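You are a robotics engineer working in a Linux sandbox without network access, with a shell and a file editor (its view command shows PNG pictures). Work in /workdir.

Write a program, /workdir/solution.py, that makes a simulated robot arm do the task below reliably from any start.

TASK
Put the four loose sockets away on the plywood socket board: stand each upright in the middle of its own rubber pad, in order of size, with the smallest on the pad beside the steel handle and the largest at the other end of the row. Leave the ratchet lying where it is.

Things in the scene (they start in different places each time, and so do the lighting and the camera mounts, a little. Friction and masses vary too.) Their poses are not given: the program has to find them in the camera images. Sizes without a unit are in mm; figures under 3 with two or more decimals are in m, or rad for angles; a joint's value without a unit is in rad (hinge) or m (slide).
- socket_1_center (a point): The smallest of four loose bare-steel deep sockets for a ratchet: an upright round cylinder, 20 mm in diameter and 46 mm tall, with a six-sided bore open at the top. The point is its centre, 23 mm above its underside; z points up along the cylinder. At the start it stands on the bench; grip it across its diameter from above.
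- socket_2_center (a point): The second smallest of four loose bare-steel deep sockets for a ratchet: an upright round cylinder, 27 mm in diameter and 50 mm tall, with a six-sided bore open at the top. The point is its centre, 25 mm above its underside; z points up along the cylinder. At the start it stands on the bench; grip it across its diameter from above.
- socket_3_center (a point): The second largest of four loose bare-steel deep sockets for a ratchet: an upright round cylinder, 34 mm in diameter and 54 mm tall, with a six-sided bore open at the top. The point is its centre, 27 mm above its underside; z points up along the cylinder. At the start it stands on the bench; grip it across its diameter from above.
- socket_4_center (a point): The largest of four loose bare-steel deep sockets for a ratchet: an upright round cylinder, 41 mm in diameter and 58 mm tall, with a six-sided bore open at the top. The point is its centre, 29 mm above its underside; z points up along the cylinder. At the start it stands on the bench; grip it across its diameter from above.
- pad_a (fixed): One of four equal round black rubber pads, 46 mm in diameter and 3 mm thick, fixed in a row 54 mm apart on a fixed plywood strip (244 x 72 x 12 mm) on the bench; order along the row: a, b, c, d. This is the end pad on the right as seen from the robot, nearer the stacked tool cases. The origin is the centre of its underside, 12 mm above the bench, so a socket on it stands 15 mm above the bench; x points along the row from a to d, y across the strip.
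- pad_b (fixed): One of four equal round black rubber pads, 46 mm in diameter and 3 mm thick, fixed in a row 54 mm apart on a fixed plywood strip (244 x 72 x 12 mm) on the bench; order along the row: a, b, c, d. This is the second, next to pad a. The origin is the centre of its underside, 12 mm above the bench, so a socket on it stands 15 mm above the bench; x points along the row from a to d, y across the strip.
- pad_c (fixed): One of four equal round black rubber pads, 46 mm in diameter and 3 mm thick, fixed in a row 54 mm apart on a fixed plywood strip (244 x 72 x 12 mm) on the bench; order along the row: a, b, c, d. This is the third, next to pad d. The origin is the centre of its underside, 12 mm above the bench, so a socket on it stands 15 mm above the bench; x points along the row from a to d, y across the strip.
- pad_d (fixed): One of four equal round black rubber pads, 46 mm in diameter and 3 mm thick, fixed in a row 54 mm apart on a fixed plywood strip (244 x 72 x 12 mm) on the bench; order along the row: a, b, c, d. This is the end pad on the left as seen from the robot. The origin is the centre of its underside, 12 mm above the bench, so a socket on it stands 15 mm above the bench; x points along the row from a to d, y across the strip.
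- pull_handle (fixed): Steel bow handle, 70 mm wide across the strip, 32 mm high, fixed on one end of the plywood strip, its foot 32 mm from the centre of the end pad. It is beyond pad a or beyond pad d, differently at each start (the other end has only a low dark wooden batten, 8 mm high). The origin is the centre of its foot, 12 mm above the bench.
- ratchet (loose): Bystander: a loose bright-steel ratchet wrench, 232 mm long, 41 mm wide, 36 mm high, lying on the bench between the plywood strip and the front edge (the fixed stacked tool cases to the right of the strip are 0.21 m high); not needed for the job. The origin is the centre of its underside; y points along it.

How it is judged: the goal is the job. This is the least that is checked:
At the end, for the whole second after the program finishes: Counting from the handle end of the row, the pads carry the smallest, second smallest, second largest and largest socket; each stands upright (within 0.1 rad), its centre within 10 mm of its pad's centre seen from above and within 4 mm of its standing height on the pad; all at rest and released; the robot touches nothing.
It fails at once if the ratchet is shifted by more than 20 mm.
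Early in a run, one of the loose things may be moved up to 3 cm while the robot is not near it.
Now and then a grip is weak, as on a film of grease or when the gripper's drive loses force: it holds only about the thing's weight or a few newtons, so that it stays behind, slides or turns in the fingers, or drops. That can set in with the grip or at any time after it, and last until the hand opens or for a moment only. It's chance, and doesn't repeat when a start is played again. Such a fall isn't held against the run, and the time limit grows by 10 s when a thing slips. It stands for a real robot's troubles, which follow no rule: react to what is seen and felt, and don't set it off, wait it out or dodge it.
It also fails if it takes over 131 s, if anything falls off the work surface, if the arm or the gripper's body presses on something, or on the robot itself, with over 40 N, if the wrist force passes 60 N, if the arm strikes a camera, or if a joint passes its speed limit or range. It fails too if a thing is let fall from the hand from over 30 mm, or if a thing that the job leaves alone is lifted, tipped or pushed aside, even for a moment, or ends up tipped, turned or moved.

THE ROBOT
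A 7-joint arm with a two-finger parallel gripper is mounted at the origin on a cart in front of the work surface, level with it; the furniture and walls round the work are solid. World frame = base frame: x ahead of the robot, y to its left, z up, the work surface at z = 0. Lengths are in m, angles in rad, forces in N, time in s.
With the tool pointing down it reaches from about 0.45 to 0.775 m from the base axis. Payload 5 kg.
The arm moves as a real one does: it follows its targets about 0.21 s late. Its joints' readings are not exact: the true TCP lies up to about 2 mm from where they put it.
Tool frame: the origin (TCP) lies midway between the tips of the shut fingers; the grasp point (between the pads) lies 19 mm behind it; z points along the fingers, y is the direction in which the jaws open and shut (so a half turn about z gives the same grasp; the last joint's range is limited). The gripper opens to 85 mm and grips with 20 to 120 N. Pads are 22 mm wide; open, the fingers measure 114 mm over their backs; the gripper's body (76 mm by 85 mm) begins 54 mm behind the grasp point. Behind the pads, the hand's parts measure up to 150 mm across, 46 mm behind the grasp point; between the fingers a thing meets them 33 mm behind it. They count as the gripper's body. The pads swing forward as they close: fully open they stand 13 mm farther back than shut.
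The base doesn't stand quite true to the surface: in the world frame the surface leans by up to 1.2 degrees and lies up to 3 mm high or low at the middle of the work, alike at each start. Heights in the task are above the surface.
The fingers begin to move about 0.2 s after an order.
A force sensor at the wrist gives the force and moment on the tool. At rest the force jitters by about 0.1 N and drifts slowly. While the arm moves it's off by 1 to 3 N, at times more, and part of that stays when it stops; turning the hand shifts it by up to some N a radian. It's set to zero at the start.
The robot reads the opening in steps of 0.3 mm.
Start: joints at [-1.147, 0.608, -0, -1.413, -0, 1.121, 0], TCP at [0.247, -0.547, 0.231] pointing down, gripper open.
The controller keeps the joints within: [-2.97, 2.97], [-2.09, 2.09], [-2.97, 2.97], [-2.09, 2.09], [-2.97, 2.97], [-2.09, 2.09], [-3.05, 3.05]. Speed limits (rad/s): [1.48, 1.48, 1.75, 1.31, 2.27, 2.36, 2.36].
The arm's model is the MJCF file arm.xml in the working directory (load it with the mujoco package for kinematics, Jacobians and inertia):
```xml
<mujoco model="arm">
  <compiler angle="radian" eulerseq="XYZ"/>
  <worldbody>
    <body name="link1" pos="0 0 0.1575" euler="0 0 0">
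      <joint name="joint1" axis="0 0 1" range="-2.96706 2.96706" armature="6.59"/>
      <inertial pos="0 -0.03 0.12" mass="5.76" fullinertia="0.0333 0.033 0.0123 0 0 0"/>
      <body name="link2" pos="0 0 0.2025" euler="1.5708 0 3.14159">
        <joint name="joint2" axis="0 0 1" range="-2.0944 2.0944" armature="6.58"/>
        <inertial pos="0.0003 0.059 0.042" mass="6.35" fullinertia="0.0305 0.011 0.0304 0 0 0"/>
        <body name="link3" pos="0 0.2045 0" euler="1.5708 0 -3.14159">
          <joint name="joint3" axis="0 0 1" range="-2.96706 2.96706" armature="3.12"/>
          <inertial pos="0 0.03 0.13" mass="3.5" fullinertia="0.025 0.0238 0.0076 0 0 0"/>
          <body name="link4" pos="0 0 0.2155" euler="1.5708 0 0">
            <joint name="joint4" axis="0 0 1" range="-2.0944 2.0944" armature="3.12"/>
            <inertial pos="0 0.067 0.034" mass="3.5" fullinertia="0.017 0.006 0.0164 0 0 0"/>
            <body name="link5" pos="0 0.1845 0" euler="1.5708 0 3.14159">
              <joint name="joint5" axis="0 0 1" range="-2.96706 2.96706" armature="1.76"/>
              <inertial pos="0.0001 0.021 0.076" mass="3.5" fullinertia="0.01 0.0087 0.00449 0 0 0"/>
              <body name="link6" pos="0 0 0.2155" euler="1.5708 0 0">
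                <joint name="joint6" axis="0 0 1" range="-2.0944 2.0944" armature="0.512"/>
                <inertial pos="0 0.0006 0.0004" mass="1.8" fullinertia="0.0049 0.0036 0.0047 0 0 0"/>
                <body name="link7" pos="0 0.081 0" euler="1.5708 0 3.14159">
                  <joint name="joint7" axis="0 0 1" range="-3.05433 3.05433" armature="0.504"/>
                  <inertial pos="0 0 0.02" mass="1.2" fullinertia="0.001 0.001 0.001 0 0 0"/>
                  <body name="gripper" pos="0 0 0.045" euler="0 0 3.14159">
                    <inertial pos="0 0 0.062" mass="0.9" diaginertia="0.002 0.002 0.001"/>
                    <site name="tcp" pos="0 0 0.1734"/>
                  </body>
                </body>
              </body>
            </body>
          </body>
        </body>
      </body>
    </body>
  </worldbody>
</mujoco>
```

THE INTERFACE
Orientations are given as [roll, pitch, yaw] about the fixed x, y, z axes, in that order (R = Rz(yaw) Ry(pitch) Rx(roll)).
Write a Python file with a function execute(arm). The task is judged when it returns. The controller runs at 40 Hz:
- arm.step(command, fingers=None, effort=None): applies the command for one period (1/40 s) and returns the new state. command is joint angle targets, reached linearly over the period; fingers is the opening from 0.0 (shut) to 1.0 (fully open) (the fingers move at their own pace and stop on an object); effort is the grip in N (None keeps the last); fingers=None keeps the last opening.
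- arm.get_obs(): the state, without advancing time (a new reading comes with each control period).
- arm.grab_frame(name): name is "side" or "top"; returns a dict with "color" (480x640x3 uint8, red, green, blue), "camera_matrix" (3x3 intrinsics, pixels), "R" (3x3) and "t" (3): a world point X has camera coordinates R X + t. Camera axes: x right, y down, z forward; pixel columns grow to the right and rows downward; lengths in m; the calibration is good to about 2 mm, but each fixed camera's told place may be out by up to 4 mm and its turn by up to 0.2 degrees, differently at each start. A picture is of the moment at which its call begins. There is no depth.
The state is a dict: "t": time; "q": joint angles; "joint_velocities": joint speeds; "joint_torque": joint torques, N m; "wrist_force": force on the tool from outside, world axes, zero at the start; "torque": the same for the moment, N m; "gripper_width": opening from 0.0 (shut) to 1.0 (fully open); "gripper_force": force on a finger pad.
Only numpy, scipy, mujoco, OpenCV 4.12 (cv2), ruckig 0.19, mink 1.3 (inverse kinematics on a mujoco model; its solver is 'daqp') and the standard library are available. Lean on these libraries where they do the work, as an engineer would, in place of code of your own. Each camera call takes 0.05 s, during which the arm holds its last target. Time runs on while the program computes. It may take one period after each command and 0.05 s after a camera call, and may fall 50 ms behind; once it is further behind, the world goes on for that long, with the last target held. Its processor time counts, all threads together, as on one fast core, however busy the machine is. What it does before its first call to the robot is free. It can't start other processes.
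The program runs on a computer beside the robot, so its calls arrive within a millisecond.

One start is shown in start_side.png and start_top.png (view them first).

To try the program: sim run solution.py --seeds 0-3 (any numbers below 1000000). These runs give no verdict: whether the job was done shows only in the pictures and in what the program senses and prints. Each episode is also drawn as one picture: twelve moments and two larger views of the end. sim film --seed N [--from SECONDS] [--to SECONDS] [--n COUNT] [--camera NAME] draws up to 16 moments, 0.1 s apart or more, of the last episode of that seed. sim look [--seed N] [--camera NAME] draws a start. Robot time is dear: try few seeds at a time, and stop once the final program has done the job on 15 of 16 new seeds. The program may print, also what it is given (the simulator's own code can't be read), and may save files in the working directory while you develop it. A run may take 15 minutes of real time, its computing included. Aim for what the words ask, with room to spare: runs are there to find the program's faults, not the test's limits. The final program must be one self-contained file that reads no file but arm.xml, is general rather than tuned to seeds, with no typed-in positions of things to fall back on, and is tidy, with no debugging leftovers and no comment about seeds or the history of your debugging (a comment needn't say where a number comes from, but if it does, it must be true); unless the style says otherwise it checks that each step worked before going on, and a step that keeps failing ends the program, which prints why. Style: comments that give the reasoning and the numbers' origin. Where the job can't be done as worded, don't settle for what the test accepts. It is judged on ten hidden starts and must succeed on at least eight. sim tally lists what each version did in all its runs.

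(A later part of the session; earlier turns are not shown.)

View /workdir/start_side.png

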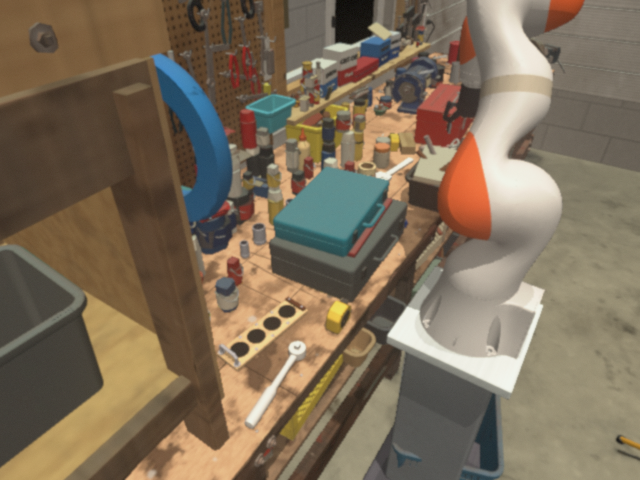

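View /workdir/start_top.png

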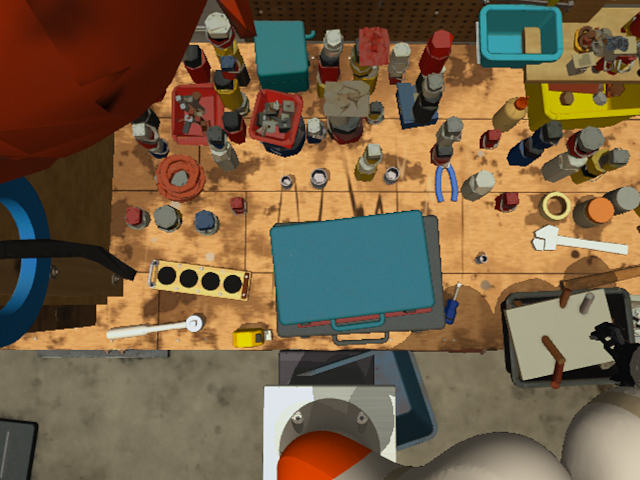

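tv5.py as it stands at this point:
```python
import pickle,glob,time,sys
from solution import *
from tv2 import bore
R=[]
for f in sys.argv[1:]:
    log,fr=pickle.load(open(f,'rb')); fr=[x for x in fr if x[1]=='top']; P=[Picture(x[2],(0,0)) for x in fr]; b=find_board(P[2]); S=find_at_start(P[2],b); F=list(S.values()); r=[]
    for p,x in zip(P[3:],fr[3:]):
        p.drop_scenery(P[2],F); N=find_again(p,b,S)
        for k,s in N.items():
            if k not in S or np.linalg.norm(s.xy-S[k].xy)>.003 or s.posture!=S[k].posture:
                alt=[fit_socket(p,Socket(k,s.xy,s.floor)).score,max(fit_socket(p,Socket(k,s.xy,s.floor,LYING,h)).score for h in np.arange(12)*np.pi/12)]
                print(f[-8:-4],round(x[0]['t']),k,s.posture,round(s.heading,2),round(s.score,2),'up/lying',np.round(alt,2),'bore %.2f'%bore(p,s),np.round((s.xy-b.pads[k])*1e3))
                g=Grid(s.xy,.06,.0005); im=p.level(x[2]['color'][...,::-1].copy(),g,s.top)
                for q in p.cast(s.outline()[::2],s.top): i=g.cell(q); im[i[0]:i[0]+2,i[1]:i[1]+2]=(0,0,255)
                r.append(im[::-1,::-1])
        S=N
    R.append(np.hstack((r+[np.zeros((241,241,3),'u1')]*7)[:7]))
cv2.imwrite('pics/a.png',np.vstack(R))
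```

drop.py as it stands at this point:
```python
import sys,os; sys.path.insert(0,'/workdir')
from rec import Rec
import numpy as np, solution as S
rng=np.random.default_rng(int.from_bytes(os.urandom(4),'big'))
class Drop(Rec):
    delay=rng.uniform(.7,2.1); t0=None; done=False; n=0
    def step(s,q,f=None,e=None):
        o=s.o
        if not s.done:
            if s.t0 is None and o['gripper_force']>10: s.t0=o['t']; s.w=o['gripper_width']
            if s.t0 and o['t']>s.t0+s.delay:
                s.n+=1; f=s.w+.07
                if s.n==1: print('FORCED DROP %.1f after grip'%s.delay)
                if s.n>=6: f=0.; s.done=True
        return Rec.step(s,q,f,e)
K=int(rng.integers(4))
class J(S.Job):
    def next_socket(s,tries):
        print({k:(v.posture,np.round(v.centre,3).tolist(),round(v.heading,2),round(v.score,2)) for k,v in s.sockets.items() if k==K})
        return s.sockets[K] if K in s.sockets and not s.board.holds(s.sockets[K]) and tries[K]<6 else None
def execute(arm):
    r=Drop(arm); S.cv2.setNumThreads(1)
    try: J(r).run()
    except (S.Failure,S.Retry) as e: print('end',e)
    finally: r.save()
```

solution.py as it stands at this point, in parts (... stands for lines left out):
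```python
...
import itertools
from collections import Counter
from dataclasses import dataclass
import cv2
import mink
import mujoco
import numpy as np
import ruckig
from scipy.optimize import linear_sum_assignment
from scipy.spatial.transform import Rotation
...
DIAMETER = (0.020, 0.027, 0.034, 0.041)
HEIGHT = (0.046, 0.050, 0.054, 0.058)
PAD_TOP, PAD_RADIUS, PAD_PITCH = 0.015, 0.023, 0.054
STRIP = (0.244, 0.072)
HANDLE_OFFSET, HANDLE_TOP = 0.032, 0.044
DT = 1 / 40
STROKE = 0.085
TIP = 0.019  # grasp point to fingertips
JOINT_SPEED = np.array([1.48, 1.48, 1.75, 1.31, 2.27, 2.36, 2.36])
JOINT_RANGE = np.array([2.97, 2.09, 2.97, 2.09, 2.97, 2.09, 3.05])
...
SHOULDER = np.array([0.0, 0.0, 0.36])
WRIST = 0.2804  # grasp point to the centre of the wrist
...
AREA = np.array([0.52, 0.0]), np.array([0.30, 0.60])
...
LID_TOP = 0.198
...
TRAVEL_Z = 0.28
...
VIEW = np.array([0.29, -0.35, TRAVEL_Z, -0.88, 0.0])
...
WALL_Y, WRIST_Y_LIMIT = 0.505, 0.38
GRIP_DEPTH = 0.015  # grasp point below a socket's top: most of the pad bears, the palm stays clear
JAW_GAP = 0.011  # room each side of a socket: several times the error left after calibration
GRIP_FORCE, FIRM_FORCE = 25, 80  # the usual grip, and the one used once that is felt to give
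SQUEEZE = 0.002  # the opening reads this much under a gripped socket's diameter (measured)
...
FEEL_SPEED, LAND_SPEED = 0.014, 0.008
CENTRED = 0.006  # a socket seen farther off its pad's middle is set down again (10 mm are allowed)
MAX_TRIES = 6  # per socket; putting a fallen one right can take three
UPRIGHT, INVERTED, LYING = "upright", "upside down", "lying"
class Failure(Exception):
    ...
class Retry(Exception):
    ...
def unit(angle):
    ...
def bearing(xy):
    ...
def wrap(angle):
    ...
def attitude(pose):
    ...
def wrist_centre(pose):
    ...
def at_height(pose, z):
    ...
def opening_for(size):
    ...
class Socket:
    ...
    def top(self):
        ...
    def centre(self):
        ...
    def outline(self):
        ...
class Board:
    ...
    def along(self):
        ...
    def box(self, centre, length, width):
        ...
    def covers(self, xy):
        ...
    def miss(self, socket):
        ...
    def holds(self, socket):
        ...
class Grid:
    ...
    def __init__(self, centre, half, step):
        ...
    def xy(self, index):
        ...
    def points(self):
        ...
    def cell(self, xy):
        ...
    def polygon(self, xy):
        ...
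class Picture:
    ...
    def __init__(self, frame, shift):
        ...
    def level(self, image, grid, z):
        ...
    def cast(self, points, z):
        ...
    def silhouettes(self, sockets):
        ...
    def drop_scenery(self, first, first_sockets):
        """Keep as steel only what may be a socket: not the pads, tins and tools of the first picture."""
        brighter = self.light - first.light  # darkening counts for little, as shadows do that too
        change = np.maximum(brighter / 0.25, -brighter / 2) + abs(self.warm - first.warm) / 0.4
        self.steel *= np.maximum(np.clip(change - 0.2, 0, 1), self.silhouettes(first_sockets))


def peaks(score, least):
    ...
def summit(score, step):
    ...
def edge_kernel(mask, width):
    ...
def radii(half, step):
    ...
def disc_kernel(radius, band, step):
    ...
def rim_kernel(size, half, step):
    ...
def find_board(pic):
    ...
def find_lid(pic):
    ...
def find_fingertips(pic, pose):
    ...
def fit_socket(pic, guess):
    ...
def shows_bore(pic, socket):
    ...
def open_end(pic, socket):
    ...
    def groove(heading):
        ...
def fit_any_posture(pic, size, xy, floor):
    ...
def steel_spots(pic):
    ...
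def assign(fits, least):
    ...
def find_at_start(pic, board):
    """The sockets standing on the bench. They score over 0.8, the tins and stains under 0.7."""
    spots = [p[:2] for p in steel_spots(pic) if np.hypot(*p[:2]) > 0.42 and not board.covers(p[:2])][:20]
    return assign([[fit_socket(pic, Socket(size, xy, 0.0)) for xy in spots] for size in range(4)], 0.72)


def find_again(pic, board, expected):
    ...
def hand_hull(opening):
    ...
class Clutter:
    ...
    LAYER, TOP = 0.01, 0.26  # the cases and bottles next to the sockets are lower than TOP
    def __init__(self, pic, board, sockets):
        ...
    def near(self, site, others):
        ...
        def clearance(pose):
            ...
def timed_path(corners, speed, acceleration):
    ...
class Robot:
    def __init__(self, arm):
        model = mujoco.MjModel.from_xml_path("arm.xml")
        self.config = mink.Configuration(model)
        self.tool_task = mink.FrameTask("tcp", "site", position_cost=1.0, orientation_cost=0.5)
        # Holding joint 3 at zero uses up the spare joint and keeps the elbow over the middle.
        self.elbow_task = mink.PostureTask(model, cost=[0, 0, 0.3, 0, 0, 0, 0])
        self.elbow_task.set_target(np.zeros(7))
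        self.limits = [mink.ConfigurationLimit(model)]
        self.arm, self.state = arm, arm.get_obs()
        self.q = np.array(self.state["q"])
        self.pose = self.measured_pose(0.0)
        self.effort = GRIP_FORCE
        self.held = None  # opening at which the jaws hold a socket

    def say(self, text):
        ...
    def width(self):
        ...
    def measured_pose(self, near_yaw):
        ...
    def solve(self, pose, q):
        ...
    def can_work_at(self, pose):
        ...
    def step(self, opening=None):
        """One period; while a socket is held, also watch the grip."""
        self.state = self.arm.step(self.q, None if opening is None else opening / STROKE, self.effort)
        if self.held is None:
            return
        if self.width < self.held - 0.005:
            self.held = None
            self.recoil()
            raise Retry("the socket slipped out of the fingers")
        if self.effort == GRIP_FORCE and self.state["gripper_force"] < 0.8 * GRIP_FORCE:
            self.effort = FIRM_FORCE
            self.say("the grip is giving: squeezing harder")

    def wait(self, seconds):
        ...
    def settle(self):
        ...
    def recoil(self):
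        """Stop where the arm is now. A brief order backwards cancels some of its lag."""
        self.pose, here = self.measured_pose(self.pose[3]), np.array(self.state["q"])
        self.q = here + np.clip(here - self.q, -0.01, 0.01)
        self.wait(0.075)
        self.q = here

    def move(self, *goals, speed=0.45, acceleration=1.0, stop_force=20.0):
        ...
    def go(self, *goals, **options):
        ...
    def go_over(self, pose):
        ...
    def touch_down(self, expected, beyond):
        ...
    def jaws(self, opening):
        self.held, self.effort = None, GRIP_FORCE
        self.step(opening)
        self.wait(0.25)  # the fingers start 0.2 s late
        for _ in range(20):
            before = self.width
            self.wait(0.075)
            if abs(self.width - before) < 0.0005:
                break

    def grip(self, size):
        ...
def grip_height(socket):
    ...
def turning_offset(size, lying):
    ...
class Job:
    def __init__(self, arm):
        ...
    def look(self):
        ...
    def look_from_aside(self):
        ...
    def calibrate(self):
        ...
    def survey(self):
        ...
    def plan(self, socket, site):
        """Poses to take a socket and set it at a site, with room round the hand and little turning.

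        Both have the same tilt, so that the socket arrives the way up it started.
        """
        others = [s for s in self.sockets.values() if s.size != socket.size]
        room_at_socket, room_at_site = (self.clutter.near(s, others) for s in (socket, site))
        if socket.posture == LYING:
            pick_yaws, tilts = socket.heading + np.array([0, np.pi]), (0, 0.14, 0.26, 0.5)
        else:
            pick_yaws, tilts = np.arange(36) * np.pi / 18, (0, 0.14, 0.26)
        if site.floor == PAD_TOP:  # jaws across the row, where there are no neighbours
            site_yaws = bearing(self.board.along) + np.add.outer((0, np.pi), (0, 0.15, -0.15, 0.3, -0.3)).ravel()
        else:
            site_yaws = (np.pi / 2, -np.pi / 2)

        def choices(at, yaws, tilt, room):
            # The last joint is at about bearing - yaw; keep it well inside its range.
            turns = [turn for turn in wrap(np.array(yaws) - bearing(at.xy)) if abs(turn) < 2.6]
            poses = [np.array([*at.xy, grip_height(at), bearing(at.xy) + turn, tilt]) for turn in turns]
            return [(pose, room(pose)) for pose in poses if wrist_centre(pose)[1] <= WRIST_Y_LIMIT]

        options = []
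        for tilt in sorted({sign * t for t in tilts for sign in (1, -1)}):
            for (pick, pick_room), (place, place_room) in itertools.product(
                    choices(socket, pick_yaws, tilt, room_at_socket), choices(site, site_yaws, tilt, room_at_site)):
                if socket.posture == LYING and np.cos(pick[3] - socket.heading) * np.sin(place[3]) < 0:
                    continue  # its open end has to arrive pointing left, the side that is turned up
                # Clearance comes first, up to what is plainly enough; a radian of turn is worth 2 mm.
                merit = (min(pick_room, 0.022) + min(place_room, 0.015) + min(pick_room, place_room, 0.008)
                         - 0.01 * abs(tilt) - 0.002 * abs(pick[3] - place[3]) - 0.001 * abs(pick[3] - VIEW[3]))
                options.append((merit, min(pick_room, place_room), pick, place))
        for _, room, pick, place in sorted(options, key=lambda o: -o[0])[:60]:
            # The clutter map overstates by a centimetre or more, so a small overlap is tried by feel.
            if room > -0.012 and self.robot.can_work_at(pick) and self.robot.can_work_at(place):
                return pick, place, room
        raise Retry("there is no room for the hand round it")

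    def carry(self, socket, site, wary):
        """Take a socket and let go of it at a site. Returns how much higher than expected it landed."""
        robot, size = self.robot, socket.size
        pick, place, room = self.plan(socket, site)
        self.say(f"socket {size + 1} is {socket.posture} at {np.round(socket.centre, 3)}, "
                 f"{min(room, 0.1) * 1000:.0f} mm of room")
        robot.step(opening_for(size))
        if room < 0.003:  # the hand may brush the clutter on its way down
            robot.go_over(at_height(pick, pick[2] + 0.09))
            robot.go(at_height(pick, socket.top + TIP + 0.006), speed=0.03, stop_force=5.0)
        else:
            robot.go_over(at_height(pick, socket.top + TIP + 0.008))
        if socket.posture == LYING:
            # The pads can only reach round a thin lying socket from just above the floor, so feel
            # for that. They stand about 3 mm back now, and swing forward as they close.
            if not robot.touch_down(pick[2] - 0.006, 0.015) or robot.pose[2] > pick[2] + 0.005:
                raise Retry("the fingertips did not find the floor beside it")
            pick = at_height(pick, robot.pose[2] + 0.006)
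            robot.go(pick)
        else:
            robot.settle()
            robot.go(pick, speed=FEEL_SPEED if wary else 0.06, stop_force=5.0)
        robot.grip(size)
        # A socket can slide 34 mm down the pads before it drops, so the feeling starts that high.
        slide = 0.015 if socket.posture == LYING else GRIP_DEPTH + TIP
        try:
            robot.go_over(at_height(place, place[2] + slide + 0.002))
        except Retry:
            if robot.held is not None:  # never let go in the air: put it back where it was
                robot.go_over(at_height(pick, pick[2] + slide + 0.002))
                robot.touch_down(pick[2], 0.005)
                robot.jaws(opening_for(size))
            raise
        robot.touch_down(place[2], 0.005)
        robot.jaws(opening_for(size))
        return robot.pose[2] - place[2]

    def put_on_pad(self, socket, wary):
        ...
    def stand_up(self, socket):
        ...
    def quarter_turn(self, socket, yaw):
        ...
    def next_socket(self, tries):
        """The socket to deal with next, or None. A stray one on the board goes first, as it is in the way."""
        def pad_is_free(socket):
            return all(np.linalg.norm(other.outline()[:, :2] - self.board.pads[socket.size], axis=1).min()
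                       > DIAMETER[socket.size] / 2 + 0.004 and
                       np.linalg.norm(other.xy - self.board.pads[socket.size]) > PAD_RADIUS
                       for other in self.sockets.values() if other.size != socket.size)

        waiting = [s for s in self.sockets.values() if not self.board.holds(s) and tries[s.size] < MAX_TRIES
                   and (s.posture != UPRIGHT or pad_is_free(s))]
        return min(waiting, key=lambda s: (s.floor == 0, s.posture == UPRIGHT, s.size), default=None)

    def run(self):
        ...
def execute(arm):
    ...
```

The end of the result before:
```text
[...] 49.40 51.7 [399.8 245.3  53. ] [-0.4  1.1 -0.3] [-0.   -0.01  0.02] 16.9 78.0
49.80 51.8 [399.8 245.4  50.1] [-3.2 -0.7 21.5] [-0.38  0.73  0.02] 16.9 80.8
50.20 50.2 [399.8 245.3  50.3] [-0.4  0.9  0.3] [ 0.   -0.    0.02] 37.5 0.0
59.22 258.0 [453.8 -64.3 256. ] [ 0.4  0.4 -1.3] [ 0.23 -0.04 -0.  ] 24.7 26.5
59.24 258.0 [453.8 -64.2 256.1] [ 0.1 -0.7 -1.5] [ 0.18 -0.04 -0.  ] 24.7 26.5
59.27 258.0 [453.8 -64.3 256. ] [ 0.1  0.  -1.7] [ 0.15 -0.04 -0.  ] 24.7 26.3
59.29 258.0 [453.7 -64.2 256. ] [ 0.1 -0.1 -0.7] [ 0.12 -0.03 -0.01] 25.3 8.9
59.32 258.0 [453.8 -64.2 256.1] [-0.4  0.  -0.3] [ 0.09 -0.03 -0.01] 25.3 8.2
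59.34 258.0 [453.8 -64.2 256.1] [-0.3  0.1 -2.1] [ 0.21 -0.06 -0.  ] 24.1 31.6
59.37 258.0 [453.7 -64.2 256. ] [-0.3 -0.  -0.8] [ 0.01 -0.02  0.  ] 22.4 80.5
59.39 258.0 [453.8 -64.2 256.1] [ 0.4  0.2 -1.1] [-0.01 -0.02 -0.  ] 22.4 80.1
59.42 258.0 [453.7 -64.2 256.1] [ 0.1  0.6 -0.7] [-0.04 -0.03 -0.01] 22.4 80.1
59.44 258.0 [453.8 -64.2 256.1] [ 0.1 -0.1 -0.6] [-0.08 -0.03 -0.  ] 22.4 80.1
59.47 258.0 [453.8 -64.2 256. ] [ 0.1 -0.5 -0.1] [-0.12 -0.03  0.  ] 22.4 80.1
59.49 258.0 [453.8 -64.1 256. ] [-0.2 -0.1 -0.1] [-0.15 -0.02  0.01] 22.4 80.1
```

```bash
cd /workdir; python - <<'E'
s=open('solution.py').read()
def rep(a,b):
    global s
    assert s.count(a)==1,(s.count(a),a); s=s.replace(a,b)
rep('''            self.held = None
            self.recoil()
''','''            self.held = None
            self.settle()
''')
rep('''        self.wait(0.075)
        self.q = here
''','''        self.wait(0.075)
        self.q = here
        self.wait(0.1)
''')
rep('''        self.steel *= np.maximum(np.clip(change - 0.2, 0, 1), self.silhouettes(first_sockets))
''','''        scenery = cv2.dilate(first.steel, np.ones((3, 3))) * ~self.silhouettes(first_sockets)
        self.steel *= np.maximum(np.clip(change - 0.2, 0, 1), 1 - np.minimum(3 * scenery, 1))
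''')
rep('< 0.8 * GRIP_FORCE:','< 0.9 * GRIP_FORCE:')
open('solution.py','w').write(s)
E
python tv5.py data/r_19408493666.pkl data/r_19402486894.pkl data/r_19404750506.pkl data/r_19332092599.pkl data/r_19646452462.pkl data/r_19687917726.pkl data/r_187*
cat > tv8.py <<'E'
import pickle,sys,time
from solution import *
class A:
    def get_obs(s): return dict(q=np.array([-1.147,0.608,0,-1.413,0,1.121,0]),t=0)
log,fr=pickle.load(open('data/r_19646452462.pkl','rb')); P=[Picture(x[2],(0,0)) for x in fr]
j=Job.__new__(Job); j.robot=Robot(A()); j.board=find_board(P[2]); S=find_at_start(P[2],j.board); j.clutter=Clutter(P[2],j.board,S.values()); j.lid=find_lid(P[0])
p=P[-1]; p.drop_scenery(P[2],S.values()); j.sockets=find_again(p,j.board,S); s=j.sockets[1]; print(s)
site=Socket(1,j.lid+(.03,-.06),LID_TOP,LYING); room=j.clutter.near(s,[])
for o in (-.012,0,.012): print([round(room(np.array([*(s.xy+o*unit(s.heading)),.022,s.heading,t])),3) for t in (-.78,-.5,-.26,0,.26,.5,.78)])
t=time.time()
try: print(j.plan(s,site))
except Retry as e: print(e)
print(time.time()-t)
E
python tv8.py
```

```text
3666 17 2 lying 5.55 0.91 up/lying [0.28 0.9 ] bore 0.37 [-44. 154.]
3666 46 2 upside down 0.0 0.95 up/lying [0.45 0.52] bore 0.02 [  28. -364.]
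3666 66 2 upright 0.0 1.01 up/lying [1.01 0.52] bore 1.35 [  29. -337.]
3666 80 2 upright 0.0 1.01 up/lying [1.01 0.54] bore 2.12 [ 0. -1.]
6894 14 0 lying 5.71 0.83 up/lying [0.37 0.81] bore 0.24 [  33. -774.]
6894 38 0 upside down 0.0 0.9 up/lying [0.41 0.51] bore 0.02 [   3. -474.]
6894 59 0 upright 0.0 0.97 up/lying [0.97 0.5 ] bore 1.48 [   3. -433.]
6894 74 0 upright 0.0 1.05 up/lying [1.05 0.6 ] bore 2.46 [-1.  0.]
0506 17 1 lying 3.14 0.97 up/lying [0.29 0.97] bore 0.26 [-91.  18.]
0506 45 1 upside down 0.0 0.96 up/lying [0.48 0.53] bore 0.02 [  46. -355.]
0506 64 1 upright 0.0 0.89 up/lying [0.89 0.54] bore 1.22 [  46. -317.]
0506 77 1 upright 0.0 0.88 up/lying [0.89 0.58] bore 1.61 [-2. -1.]
2599 18 0 upright 0.0 0.84 up/lying [0.84 0.54] bore 1.50 [-2.  2.]
2462 16 1 lying 5.55 0.73 up/lying [0.26 0.73] bore 0.40 [ 61. -20.]
7726 15 0 lying 2.93 0.88 up/lying [0.33 0.84] bore 0.19 [ 230. -428.]
7726 40 0 upright 0.0 0.87 up/lying [0.87 0.51] bore 1.43 [  55. -329.]
7726 54 0 upright 0.0 0.92 up/lying [0.92 0.56] bore 1.90 [-1.  0.]
2552 20 0 upright 0.0 1.02 up/lying [1.02 0.57] bore 2.02 [-1.  4.]
2552 33 1 upright 0.0 1.03 up/lying [1.03 0.56] bore 2.00 [-1.  3.]
2552 47 2 upright 0.0 0.97 up/lying [0.97 0.54] bore 1.93 [-3.  1.]
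2552 61 3 upright 0.0 0.98 up/lying [0.99 0.51] bore 1.70 [-2.  0.]
3033 19 0 upright 0.0 0.81 up/lying [0.81 0.56] bore 1.13 [1. 3.]
3033 32 1 upright 0.0 0.99 up/lying [0.99 0.55] bore 1.52 [-0. -0.]
3033 46 2 upright 0.0 1.01 up/lying [1.01 0.56] bore 1.64 [-0. -1.]
3033 59 3 upright 0.0 1.05 up/lying [1.06 0.57] bore 1.58 [0. 4.]
5261 21 0 upright 0.0 1.0 up/lying [1.   0.54] bore 0.90 [1. 5.]
5261 35 1 upright 0.0 0.99 up/lying [0.99 0.55] bore 1.43 [0. 2.]
5261 48 2 upright 0.0 0.98 up/lying [0.98 0.53] bore 1.52 [-0.  2.]
5261 61 3 upright 0.0 0.99 up/lying [1.   0.55] bore 2.07 [0. 3.]
1046 22 0 upright 0.0 0.87 up/lying [0.87 0.55] bore 1.24 [0. 6.]
1046 36 1 upright 0.0 0.97 up/lying [0.98 0.54] bore 1.58 [-1.  1.]
1046 50 2 upright 0.0 1.01 up/lying [1.01 0.54] bore 1.81 [1. 5.]
1046 63 3 upright 0.0 0.98 up/lying [0.98 0.59] bore 1.86 [-0.  3.]
Socket(size=1, xy=array([0.504, 0.297]), floor=0.0, posture='lying', heading=np.float64(5.547787143782138), score=0.7241188287734985)
[np.float64(-0.015), np.float64(-0.012), np.float64(-0.01), np.float64(-0.016), np.float64(-0.023), np.float64(-0.023), np.float64(-0.024)]
[np.float64(-0.025), np.float64(-0.024), np.float64(-0.021), np.float64(-0.021), np.float64(-0.024), np.float64(-0.02), np.float64(-0.024)]
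[np.float64(-0.029), np.float64(-0.026), np.float64(-0.027), np.float64(-0.028), np.float64(-0.026), np.float64(-0.025), np.float64(-0.024)]
there is no room for the hand round it
0.02321481704711914
```

```bash
cd /workdir; sed -i 's/uniform(.7,2.1)/uniform(1.6,1.9)/; s/^K=.*/K=None/; s/    def next_socket(s,tries):/    def next_socket(s,tries):\n        K=min(s.first_sockets,key=lambda v:v.xy[1]).size/' drop.py; sim run drop.py --seeds 14-16
```

```text
seed 14: ran (53.18 s, 0.35 s of it while the program computed)
  peaks (forces smoothed over 0.04 s; joint_speed as a share of its limit): {'wrist_N': 21.43, 'joint_speed': 0.71}
  printed:
      2.5 s  top camera corrected by [-0.  -2.5] mm
    {1: ('upright', [0.456, -0.362, 0.025], 0.0, 1.04)}
      4.5 s  socket 2 is upright at [ 0.456 -0.362  0.025], 29 mm of room
    FORCED DROP 1.7 after grip
     13.1 s  the grip is giving: squeezing harder
     13.9 s  socket 2: the socket slipped out of the fingers
    {1: ('lying', [0.428, -0.124, 0.212], np.float64(1.99), 0.95)}
     16.6 s  socket 2 is lying at [ 0.428 -0.124  0.212], 100 mm of room
     35.8 s  stood up on the lid
    {1: ('upright', [0.455, -0.082, 0.223], 0.0, 1.03)}
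     37.8 s  socket 2 is upright at [ 0.455 -0.082  0.223], 23 mm of room
     48.2 s  set on its pad, +0.8 mm from the expected height
    {1: ('upright', [0.422, 0.272, 0.04], 0.0, 1.03)}
    end socket 1 is not on its pad after 0 tries: its pad is blocked or it will not stay there
    data/r_19855340791.pkl
seed 15: ran (33.75 s, 0.25 s of it while the program computed)
  peaks (forces smoothed over 0.04 s; joint_speed as a share of its limit): {'wrist_N': 5.86, 'joint_speed': 0.68}
  printed:
      2.5 s  top camera corrected by [-0.  -0.5] mm
    {2: ('upright', [0.487, -0.388, 0.027], 0.0, 1.0)}
      4.5 s  socket 3 is upright at [ 0.487 -0.388  0.027], 17 mm of room
     11.0 s  the grip is giving: squeezing harder
     11.9 s  socket 3: the socket slipped out of the fingers
    FORCED DROP 1.7 after grip
    {2: ('upright', [0.487, -0.388, 0.027], 0.0, 1.0)}
     14.2 s  socket 3 is upright at [ 0.487 -0.388  0.027], 17 mm of room
     28.7 s  set on its pad, +0.4 mm from the expected height
    {2: ('upright', [0.43, 0.344, 0.042], 0.0, 0.98)}
    end socket 1 is not on its pad after 0 tries: its pad is blocked or it will not stay there
    data/r_19845228736.pkl
seed 16: ran (53.99 s, 0.37 s of it while the program computed)
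  peaks (forces smoothed over 0.04 s; joint_speed as a share of its limit): {'wrist_N': 18.06, 'joint_speed': 0.64}
  printed:
      2.5 s  top camera corrected by [1.5 4.5] mm
    {2: ('upright', [0.479, -0.397, 0.027], 0.0, 0.98)}
      4.4 s  socket 3 is upright at [ 0.479 -0.397  0.027], 19 mm of room
    FORCED DROP 1.7 after grip
     12.8 s  the grip is giving: squeezing harder
     13.5 s  socket 3: the socket slipped out of the fingers
    {2: ('lying', [0.437, -0.136, 0.215], np.float64(2.09), 0.93)}
     16.0 s  socket 3 is lying at [ 0.437 -0.136  0.215], 100 mm of room
     36.1 s  stood up on the lid
    {2: ('upright', [0.455, -0.091, 0.225], 0.0, 1.05)}
     38.1 s  socket 3 is upright at [ 0.455 -0.091  0.225], 19 mm of room
     48.9 s  set on its pad, +1.0 mm from the expected height
    {2: ('upright', [0.425, 0.325, 0.042], 0.0, 1.01)}
    end socket 1 is not on its pad after 0 tries: its pad is blocked or it will not stay there
    data/r_19857457421.pkl
seed 14 drawn, picture: /workdir/pics/film_54_14.png
seed 15 drawn, picture: /workdir/pics/film_54_15.png
seed 16 drawn, picture: /workdir/pics/film_54_16.png
3 run
```

```bash
cd /workdir; python - <<'E'
s=open('solution.py').read()
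def rep(a,b):
    global s
    assert s.count(a)==1,(s.count(a),a); s=s.replace(a,b)
rep('''            return all(np.linalg.norm(other.outline()[:, :2] - self.board.pads[socket.size], axis=1).min()
                       > DIAMETER[socket.size] / 2 + 0.004 and
                       np.linalg.norm(other.xy - self.board.pads[socket.size]) > PAD_RADIUS
                       for other in self.sockets.values() if other.size != socket.size)
''','''            pad = tuple(self.board.pads[socket.size])
            footprints = [cv2.convexHull(np.float32(other.outline()[:, :2]))
                          for other in self.sockets.values() if other.size != socket.size]
            return all(-cv2.pointPolygonTest(f, pad, True) > DIAMETER[socket.size] / 2 + 0.004 for f in footprints)
''')
rep('''A stray one on the board goes first, as it is in the way."""''','''Strays on the board or lid go first: they are in the way."""''')
rep("They score over 0.8, the tins and stains under 0.7.","They score over 0.8, the tins and stains less.")
rep("# The clutter map overstates by a centimetre or more, so a small overlap is tried by feel.","# The clutter map overstates, so a small overlap is still worth trying by feel.")
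rep('''f"socket {size + 1} is {socket.posture} at {np.round(socket.centre, 3)}, "
                 f"{min(room, 0.1) * 1000:.0f} mm of room")''','''f"socket {size + 1} is {socket.posture} at {np.round(socket.centre, 3)}")''')
open('solution.py','w').write(s)
E
python -c "
from solution import *
s=Socket(3,np.array([.45,.354]),.015); print(cv2.pointPolygonTest(cv2.convexHull(np.float32(s.outline()[:,:2])),tuple(np.array([.45,.3])),True))"; awk 'length>120' solution.py; sed -n '/^# -* the job/,$p' solution.py; sim run solution.py --seeds 100-107
```

```text
-0.03349998593330383
# ------------------------------------------------------------------------------------ the job

def grip_height(socket):
    """Height of the grasp point for carrying. On a lying socket the fingertips reach the floor."""
    return socket.floor + TIP + 0.003 if socket.posture == LYING else socket.top - GRIP_DEPTH


def turning_offset(size, lying):
    """How far above a socket's centre to hold it with the hand leaning 45 degrees.

    The fingertips' corners are then 21 mm below the grasp point and must clear the lid, and the
    socket's near corner must stay short of the palm.
    """
    return max(0.0245 - DIAMETER[size] / 2, 0.008) if lying else 0.005


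class Job:
    def __init__(self, arm):
        self.arm, self.robot = arm, Robot(arm)
        self.say = self.robot.say
        self.shift = np.zeros(2)  # correction to the top camera's told place
        self.lid = find_lid(self.look())
        self.calibrate()
        self.first = self.look_from_aside()
        self.board = find_board(self.first)
        self.sockets = find_at_start(self.first, self.board)
        if len(self.sockets) < 4:
            raise Failure(f"only {len(self.sockets)} of the four sockets can be seen")
        self.first_sockets = list(self.sockets.values())
        self.clutter = Clutter(self.first, self.board, self.first_sockets)

    def look(self):
        self.robot.settle()
        return Picture(self.arm.grab_frame("top"), self.shift)

    def look_from_aside(self):
        robot = self.robot
        if np.linalg.norm(robot.pose - VIEW) > 0.02:
            robot.go(at_height(robot.pose, max(TRAVEL_Z, robot.pose[2])), VIEW, speed=0.55, acceleration=1.4)
        return self.look()

    def calibrate(self):
        """The camera's and the joints' errors can add up to the whole 10 mm allowed. Seen from so
        far above they are nearly one sideways shift, which one sight of the fingertips gives."""
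        robot = self.robot
        pose = np.array([*self.lid, LID_TOP + 0.06, -np.pi / 2, 0.7])  # leaning, or the wrist hides them
        robot.step(0.0)
        robot.go(at_height(robot.pose, TRAVEL_Z), pose)
        score, error = find_fingertips(self.look(), robot.measured_pose(pose[3]))
        if score < 0.3:  # a true match scores about 0.6
            raise Failure("can't see the fingertips against the lid")
        self.shift = -error
        self.say(f"top camera corrected by {np.round(self.shift * 1000, 1)} mm")

    def survey(self):
        """Find all the sockets afresh. One that is missing or rolling gets a few more looks."""
        for _ in range(4):
            pic = self.look_from_aside()
            pic.drop_scenery(self.first, self.first_sockets)
            before, self.sockets = self.sockets, find_again(pic, self.board, self.sockets)
            if len(self.sockets) == 4 and all(
                    s.posture != LYING or (k in before and np.linalg.norm(s.xy - before[k].xy) < 0.003)
                    for k, s in self.sockets.items()):
                return
            self.robot.wait(0.3)

    def plan(self, socket, site):
        """Poses to take a socket and set it at a site, with room round the hand and little turning.

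        Both have the same tilt, so that the socket arrives the way up it started.
        """
        others = [s for s in self.sockets.values() if s.size != socket.size]
        room_at_socket, room_at_site = (self.clutter.near(s, others) for s in (socket, site))
        if socket.posture == LYING:
            pick_yaws, tilts = socket.heading + np.array([0, np.pi]), (0, 0.14, 0.26, 0.5)
        else:
            pick_yaws, tilts = np.arange(36) * np.pi / 18, (0, 0.14, 0.26)
        if site.floor == PAD_TOP:  # jaws across the row, where there are no neighbours
            site_yaws = bearing(self.board.along) + np.add.outer((0, np.pi), (0, 0.15, -0.15, 0.3, -0.3)).ravel()
        else:
            site_yaws = (np.pi / 2, -np.pi / 2)

        def choices(at, yaws, tilt, room):
            # The last joint is at about bearing - yaw; keep it well inside its range.
            turns = [turn for turn in wrap(np.array(yaws) - bearing(at.xy)) if abs(turn) < 2.6]
            poses = [np.array([*at.xy, grip_height(at), bearing(at.xy) + turn, tilt]) for turn in turns]
            return [(pose, room(pose)) for pose in poses if wrist_centre(pose)[1] <= WRIST_Y_LIMIT]

        options = []
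        for tilt in sorted({sign * t for t in tilts for sign in (1, -1)}):
            for (pick, pick_room), (place, place_room) in itertools.product(
                    choices(socket, pick_yaws, tilt, room_at_socket), choices(site, site_yaws, tilt, room_at_site)):
                if socket.posture == LYING and np.cos(pick[3] - socket.heading) * np.sin(place[3]) < 0:
                    continue  # its open end has to arrive pointing left, the side that is turned up
                # Clearance comes first, up to what is plainly enough; a radian of turn is worth 2 mm.
                merit = (min(pick_room, 0.022) + min(place_room, 0.015) + min(pick_room, place_room, 0.008)
                         - 0.01 * abs(tilt) - 0.002 * abs(pick[3] - place[3]) - 0.001 * abs(pick[3] - VIEW[3]))
                options.append((merit, min(pick_room, place_room), pick, place))
        for _, room, pick, place in sorted(options, key=lambda o: -o[0])[:60]:
            # The clutter map overstates, so a small overlap is still worth trying by feel.
            if room > -0.012 and self.robot.can_work_at(pick) and self.robot.can_work_at(place):
                return pick, place, room
        raise Retry("there is no room for the hand round it")

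    def carry(self, socket, site, wary):
        """Take a socket and let go of it at a site. Returns how much higher than expected it landed."""
        robot, size = self.robot, socket.size
        pick, place, room = self.plan(socket, site)
        self.say(f"socket {size + 1} is {socket.posture} at {np.round(socket.centre, 3)}")
        robot.step(opening_for(size))
        if room < 0.003:  # the hand may brush the clutter on its way down
            robot.go_over(at_height(pick, pick[2] + 0.09))
            robot.go(at_height(pick, socket.top + TIP + 0.006), speed=0.03, stop_force=5.0)
        else:
            robot.go_over(at_height(pick, socket.top + TIP + 0.008))
        if socket.posture == LYING:
            # The pads can only reach round a thin lying socket from just above the floor, so feel
            # for that. They stand about 3 mm back now, and swing forward as they close.
            if not robot.touch_down(pick[2] - 0.006, 0.015) or robot.pose[2] > pick[2] + 0.005:
                raise Retry("the fingertips did not find the floor beside it")
            pick = at_height(pick, robot.pose[2] + 0.006)
            robot.go(pick)
        else:
            robot.settle()
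            robot.go(pick, speed=FEEL_SPEED if wary else 0.06, stop_force=5.0)
        robot.grip(size)
        # A socket can slide 34 mm down the pads before it drops, so the feeling starts that high.
        slide = 0.015 if socket.posture == LYING else GRIP_DEPTH + TIP
        try:
            robot.go_over(at_height(place, place[2] + slide + 0.002))
        except Retry:
            if robot.held is not None:  # never let go in the air: put it back where it was
                robot.go_over(at_height(pick, pick[2] + slide + 0.002))
                robot.touch_down(pick[2], 0.005)
                robot.jaws(opening_for(size))
            raise
        robot.touch_down(place[2], 0.005)
        robot.jaws(opening_for(size))
        return robot.pose[2] - place[2]

    def put_on_pad(self, socket, wary):
        site = Socket(socket.size, self.board.pads[socket.size], PAD_TOP)
        early = self.carry(socket, site, wary)
        self.sockets[socket.size] = site
        self.say(f"set on its pad, {early * 1000:+.1f} mm from the expected height")

    def stand_up(self, socket):
        """Stand a fallen socket upright on the lid: one quarter turn if it lies, two if upside down.

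        Should it come out upside down after all, the next survey shows that and it is turned over.
        """
        robot, size = self.robot, socket.size
        # Off to the right of the lid's middle, where the camera looks into the bore at a slant.
        site = Socket(size, self.lid + (0.03, -0.06), LID_TOP, socket.posture)
        robot.step(opening_for(size))
        if socket.posture == INVERTED and np.linalg.norm(socket.centre - site.centre) < 0.035:
            site.xy, yaw = socket.xy, -np.pi / 2
            robot.go_over(np.array([*site.xy, site.top + 0.035, yaw, -np.pi / 4]))
        else:
            self.carry(socket, site, wary=True)
            yaw = robot.pose[3]
        for _ in range(1 if socket.posture == LYING else 2):
            site = self.quarter_turn(site, yaw)
        self.sockets[size] = site
        self.say("stood up on the lid")

    def quarter_turn(self, socket, yaw):
        """With the open jaws round a socket on the lid: grip it with the wrist 45 degrees to the left,
        swing to 45 degrees right, and set it down again. Returns the socket as it then rests."""
        robot, size, lying = self.robot, socket.size, socket.posture == LYING
        left, tilt = np.array([0.0, 1.0]), np.pi / 4 * np.sign(np.sin(yaw))
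        # The swing turns "left" into "up", so the offset wanted afterwards is taken sideways now.
        above, aside = turning_offset(size, lying), turning_offset(size, not lying)
        start = np.array([*(socket.xy + aside * left), socket.centre[2] + above, yaw, tilt])
        robot.go(at_height(start, start[2] + 0.005))
        robot.settle()
        if robot.move(start, speed=LAND_SPEED, stop_force=3.0):  # a fingertip found the lid a little early
            robot.go(at_height(start, robot.pose[2] + 0.003))
        robot.grip(size)
        after = Socket(size, start[:2] + above * left, socket.floor, UPRIGHT if lying else LYING, np.pi / 2)
        end = np.array([*start[:2], after.centre[2] + aside, yaw, -tilt])
        clear = socket.floor + 0.06  # room for the largest socket's corners to swing
        robot.go(at_height(start, clear), at_height(end, clear), at_height(end, end[2] + 0.012))
        robot.touch_down(end[2], 0.008)
        robot.jaws(opening_for(size))
        return after

    def next_socket(self, tries):
        """The socket to deal with next, or None. Strays on the board or lid go first: they are in the way."""
        def pad_is_free(socket):
            pad = tuple(self.board.pads[socket.size])
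            footprints = [cv2.convexHull(np.float32(other.outline()[:, :2]))
                          for other in self.sockets.values() if other.size != socket.size]
            return all(-cv2.pointPolygonTest(f, pad, True) > DIAMETER[socket.size] / 2 + 0.004 for f in footprints)

        waiting = [s for s in self.sockets.values() if not self.board.holds(s) and tries[s.size] < MAX_TRIES
                   and (s.posture != UPRIGHT or pad_is_free(s))]
        return min(waiting, key=lambda s: (s.floor == 0, s.posture == UPRIGHT, s.size), default=None)

    def run(self):
        tries, troubles = Counter(), {}
        while (socket := self.next_socket(tries)) is not None:
            # Early on a socket may still be moved after the look, so the first grasp is made by
            # feel; so is a repeated one, except on the open lid.
            wary = not tries or (tries[socket.size] > 0 and socket.floor != LID_TOP)
            tries[socket.size] += 1
            try:
                if socket.posture == UPRIGHT:
                    self.put_on_pad(socket, wary)
                else:
                    self.stand_up(socket)
            except Retry as trouble:
                self.say(f"socket {socket.size + 1}: {trouble}")
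                troubles[socket.size] = trouble
                if self.robot.held is not None:
                    raise Failure(f"socket {socket.size + 1} can't be set down: {trouble}") from trouble
            self.survey()
        for size in range(4):
            if size not in self.sockets:
                raise Failure(f"socket {size + 1} can no longer be seen")
            if not self.board.holds(self.sockets[size]):
                raise Failure(f"socket {size + 1} is not on its pad after {tries[size]} tries: "
                              f"{troubles.get(size, 'its pad is blocked or it will not stay there')}")
        misses = ", ".join(f"{self.board.miss(self.sockets[size]) * 1000:.1f}" for size in range(4))
        self.say(f"done: all four seen upright, {misses} mm from the middles of their pads")


def execute(arm):
    cv2.setNumThreads(1)  # all threads' time counts, so more of them gain nothing
    try:
        Job(arm).run()
    except (Failure, Retry) as reason:
        print(f"Giving up: {reason}")
seed 100: ran (72.4 s, 0.35 s of it while the program computed)
  peaks (forces smoothed over 0.04 s; joint_speed as a share of its limit): {'wrist_N': 21.13, 'joint_speed': 0.71}
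  printed:
      2.5 s  top camera corrected by [0.5 6.5] mm
      4.4 s  socket 1 is upright at [ 0.46  -0.375  0.023]
     19.7 s  set on its pad, +0.1 mm from the expected height
     23.3 s  socket 2 is upright at [0.665 0.008 0.025]
     35.3 s  set on its pad, +2.2 mm from the expected height
     39.0 s  socket 3 is upright at [0.633 0.136 0.027]
     51.2 s  set on its pad, +2.0 mm from the expected height
     55.1 s  socket 4 is upright at [ 0.659 -0.198  0.029]
     67.3 s  set on its pad, +1.9 mm from the expected height
     71.0 s  done: all four seen upright, 1.8, 2.2, 2.0, 2.0 mm from the middles of their pads
seed 101: ran (82.1 s, 0.28 s of it while the program computed)
  peaks (forces smoothed over 0.04 s; joint_speed as a share of its limit): {'wrist_N': 21.98, 'joint_speed': 0.71}
  printed:
      2.5 s  top camera corrected by [-1.5  1. ] mm
      4.5 s  socket 1 is upright at [0.647 0.128 0.023]
     19.0 s  set on its pad, +2.0 mm from the expected height
     22.6 s  socket 2 is upright at [ 0.639 -0.196  0.025]
     27.1 s  the grip is giving: squeezing harder
     28.1 s  socket 2: the socket slipped out of the fingers
     30.6 s  socket 2 is upright at [ 0.641 -0.195  0.025]
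     44.8 s  set on its pad, +1.8 mm from the expected height
     48.4 s  socket 3 is upright at [ 0.489 -0.389  0.027]
     61.5 s  set on its pad, +0.4 mm from the expected height
     65.1 s  socket 4 is upright at [0.681 0.017 0.029]
     76.9 s  set on its pad, +5.7 mm from the expected height
     80.8 s  done: all four seen upright, 1.0, 1.4, 2.2, 1.0 mm from the middles of their pads
seed 102: ran (71.91 s, 0.38 s of it while the program computed)
  peaks (forces smoothed over 0.04 s; joint_speed as a share of its limit): {'wrist_N': 25.65, 'joint_speed': 0.7}
  printed:
      2.5 s  top camera corrected by [-4.5 -1. ] mm
      4.5 s  socket 1 is upright at [0.629 0.105 0.023]
     19.0 s  set on its pad, +2.0 mm from the expected height
     22.8 s  socket 2 is upright at [ 0.653 -0.195  0.025]
     35.2 s  set on its pad, +2.0 mm from the expected height
     38.9 s  socket 3 is upright at [ 0.475 -0.378  0.027]
     51.6 s  set on its pad, +0.4 mm from the expected height
     55.1 s  socket 4 is upright at [ 0.656 -0.011  0.029]
     67.0 s  set on its pad, +2.4 mm from the expected height
     70.6 s  done: all four seen upright, 1.4, 2.2, 2.2, 1.0 mm from the middles of their pads
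seed 103: ran (71.9 s, 0.3 s of it while the program computed)
  peaks (forces smoothed over 0.04 s; joint_speed as a share of its limit): {'wrist_N': 21.89, 'joint_speed': 0.7}
  printed:
      2.6 s  top camera corrected by [-1. -6.] mm
      4.5 s  socket 1 is upright at [0.669 0.115 0.023]
     19.1 s  set on its pad, +2.2 mm from the expected height
     22.7 s  socket 2 is upright at [ 0.655 -0.166  0.025]
     35.4 s  set on its pad, +2.2 mm from the expected height
     39.1 s  socket 3 is upright at [ 0.672 -0.004  0.027]
     51.0 s  set on its pad, +2.4 mm from the expected height
     54.6 s  socket 4 is upright at [ 0.471 -0.352  0.029]
     67.0 s  set on its pad, +0.4 mm from the expected height
     70.5 s  done: all four seen upright, 3.2, 1.4, 1.0, 2.0 mm from the middles of their pads
seed 104: ran (72.09 s, 0.37 s of it while the program computed)
  peaks (forces smoothed over 0.04 s; joint_speed as a share of its limit): {'wrist_N': 19.36, 'joint_speed': 0.7}
  printed:
      2.5 s  top camera corrected by [3.  1.5] mm
      4.5 s  socket 1 is upright at [0.653 0.12  0.023]
     14.5 s  the grip is giving: squeezing harder
     18.7 s  set on its pad, +5.0 mm from the expected height
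     22.4 s  socket 2 is upright at [ 0.487 -0.363  0.025]
     35.1 s  set on its pad, +0.1 mm from the expected height
     38.9 s  socket 3 is upright at [ 0.67  -0.033  0.027]
     50.9 s  set on its pad, +2.2 mm from the expected height
     54.7 s  socket 4 is upright at [ 0.65  -0.163  0.029]
     67.2 s  set on its pad, +2.4 mm from the expected height
     70.7 s  done: all four seen upright, 1.4, 3.6, 3.6, 2.2 mm from the middles of their pads
seed 105: ran (71.83 s, 0.26 s of it while the program computed)
  peaks (forces smoothed over 0.04 s; joint_speed as a share of its limit): {'wrist_N': 18.27, 'joint_speed': 0.69}
  printed:
      2.6 s  top camera corrected by [-4. -4.] mm
      4.5 s  socket 1 is upright at [ 0.478 -0.383  0.023]
     19.2 s  set on its pad, +0.2 mm from the expected height
     22.9 s  socket 2 is upright at [0.649 0.134 0.025]
     34.9 s  set on its pad, +2.2 mm from the expected height
     38.5 s  socket 3 is upright at [ 0.651 -0.182  0.027]
     50.8 s  set on its pad, +2.0 mm from the expected height
     54.5 s  socket 4 is upright at [ 0.671 -0.007  0.029]
     66.7 s  set on its pad, +2.1 mm from the expected height
     70.5 s  done: all four seen upright, 1.0, 1.4, 3.0, 5.1 mm from the middles of their pads
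seed 106: ran (71.85 s, 0.23 s of it while the program computed)
  peaks (forces smoothed over 0.04 s; joint_speed as a share of its limit): {'wrist_N': 22.86, 'joint_speed': 0.69}
  printed:
      2.5 s  top camera corrected by [1.5 4.5] mm
      4.4 s  socket 1 is upright at [ 0.651 -0.149  0.023]
     20.4 s  set on its pad, +2.3 mm from the expected height
     23.9 s  socket 2 is upright at [0.654 0.027 0.025]
     35.9 s  set on its pad, +2.0 mm from the expected height
     39.4 s  socket 3 is upright at [ 0.465 -0.406  0.027]
     51.7 s  set on its pad, -0.0 mm from the expected height
     55.3 s  socket 4 is upright at [0.661 0.14  0.029]
     66.9 s  set on its pad, +5.7 mm from the expected height
     70.5 s  done: all four seen upright, 2.2, 1.0, 4.1, 3.2 mm from the middles of their pads
seed 107: ran (71.53 s, 0.25 s of it while the program computed)
  peaks (forces smoothed over 0.04 s; joint_speed as a share of its limit): {'wrist_N': 24.97, 'joint_speed': 0.72}
  printed:
      2.5 s  top camera corrected by [-1.5  3.5] mm
      4.4 s  socket 1 is upright at [ 0.664 -0.031  0.023]
     19.4 s  set on its pad, +1.6 mm from the expected height
     23.0 s  socket 2 is upright at [0.649 0.118 0.025]
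     35.1 s  set on its pad, +2.0 mm from the expected height
     38.9 s  socket 3 is upright at [ 0.646 -0.182  0.027]
     51.0 s  set on its pad, +2.0 mm from the expected height
     54.6 s  socket 4 is upright at [ 0.478 -0.395  0.029]
     66.7 s  set on its pad, +0.2 mm from the expected height
     70.2 s  done: all four seen upright, 2.0, 1.0, 1.0, 0.0 mm from the middles of their pads
seed 100 drawn, picture: /workdir/pics/film_62_100.png
seed 101 drawn, picture: /workdir/pics/film_62_101.png
seed 102 drawn, picture: /workdir/pics/film_62_102.png
seed 103 drawn, picture: /workdir/pics/film_62_103.png
seed 104 drawn, picture: /workdir/pics/film_62_104.png
seed 105 drawn, picture: /workdir/pics/film_62_105.png
seed 106 drawn, picture: /workdir/pics/film_62_106.png
seed 107 drawn, picture: /workdir/pics/film_62_107.png
8 run
```

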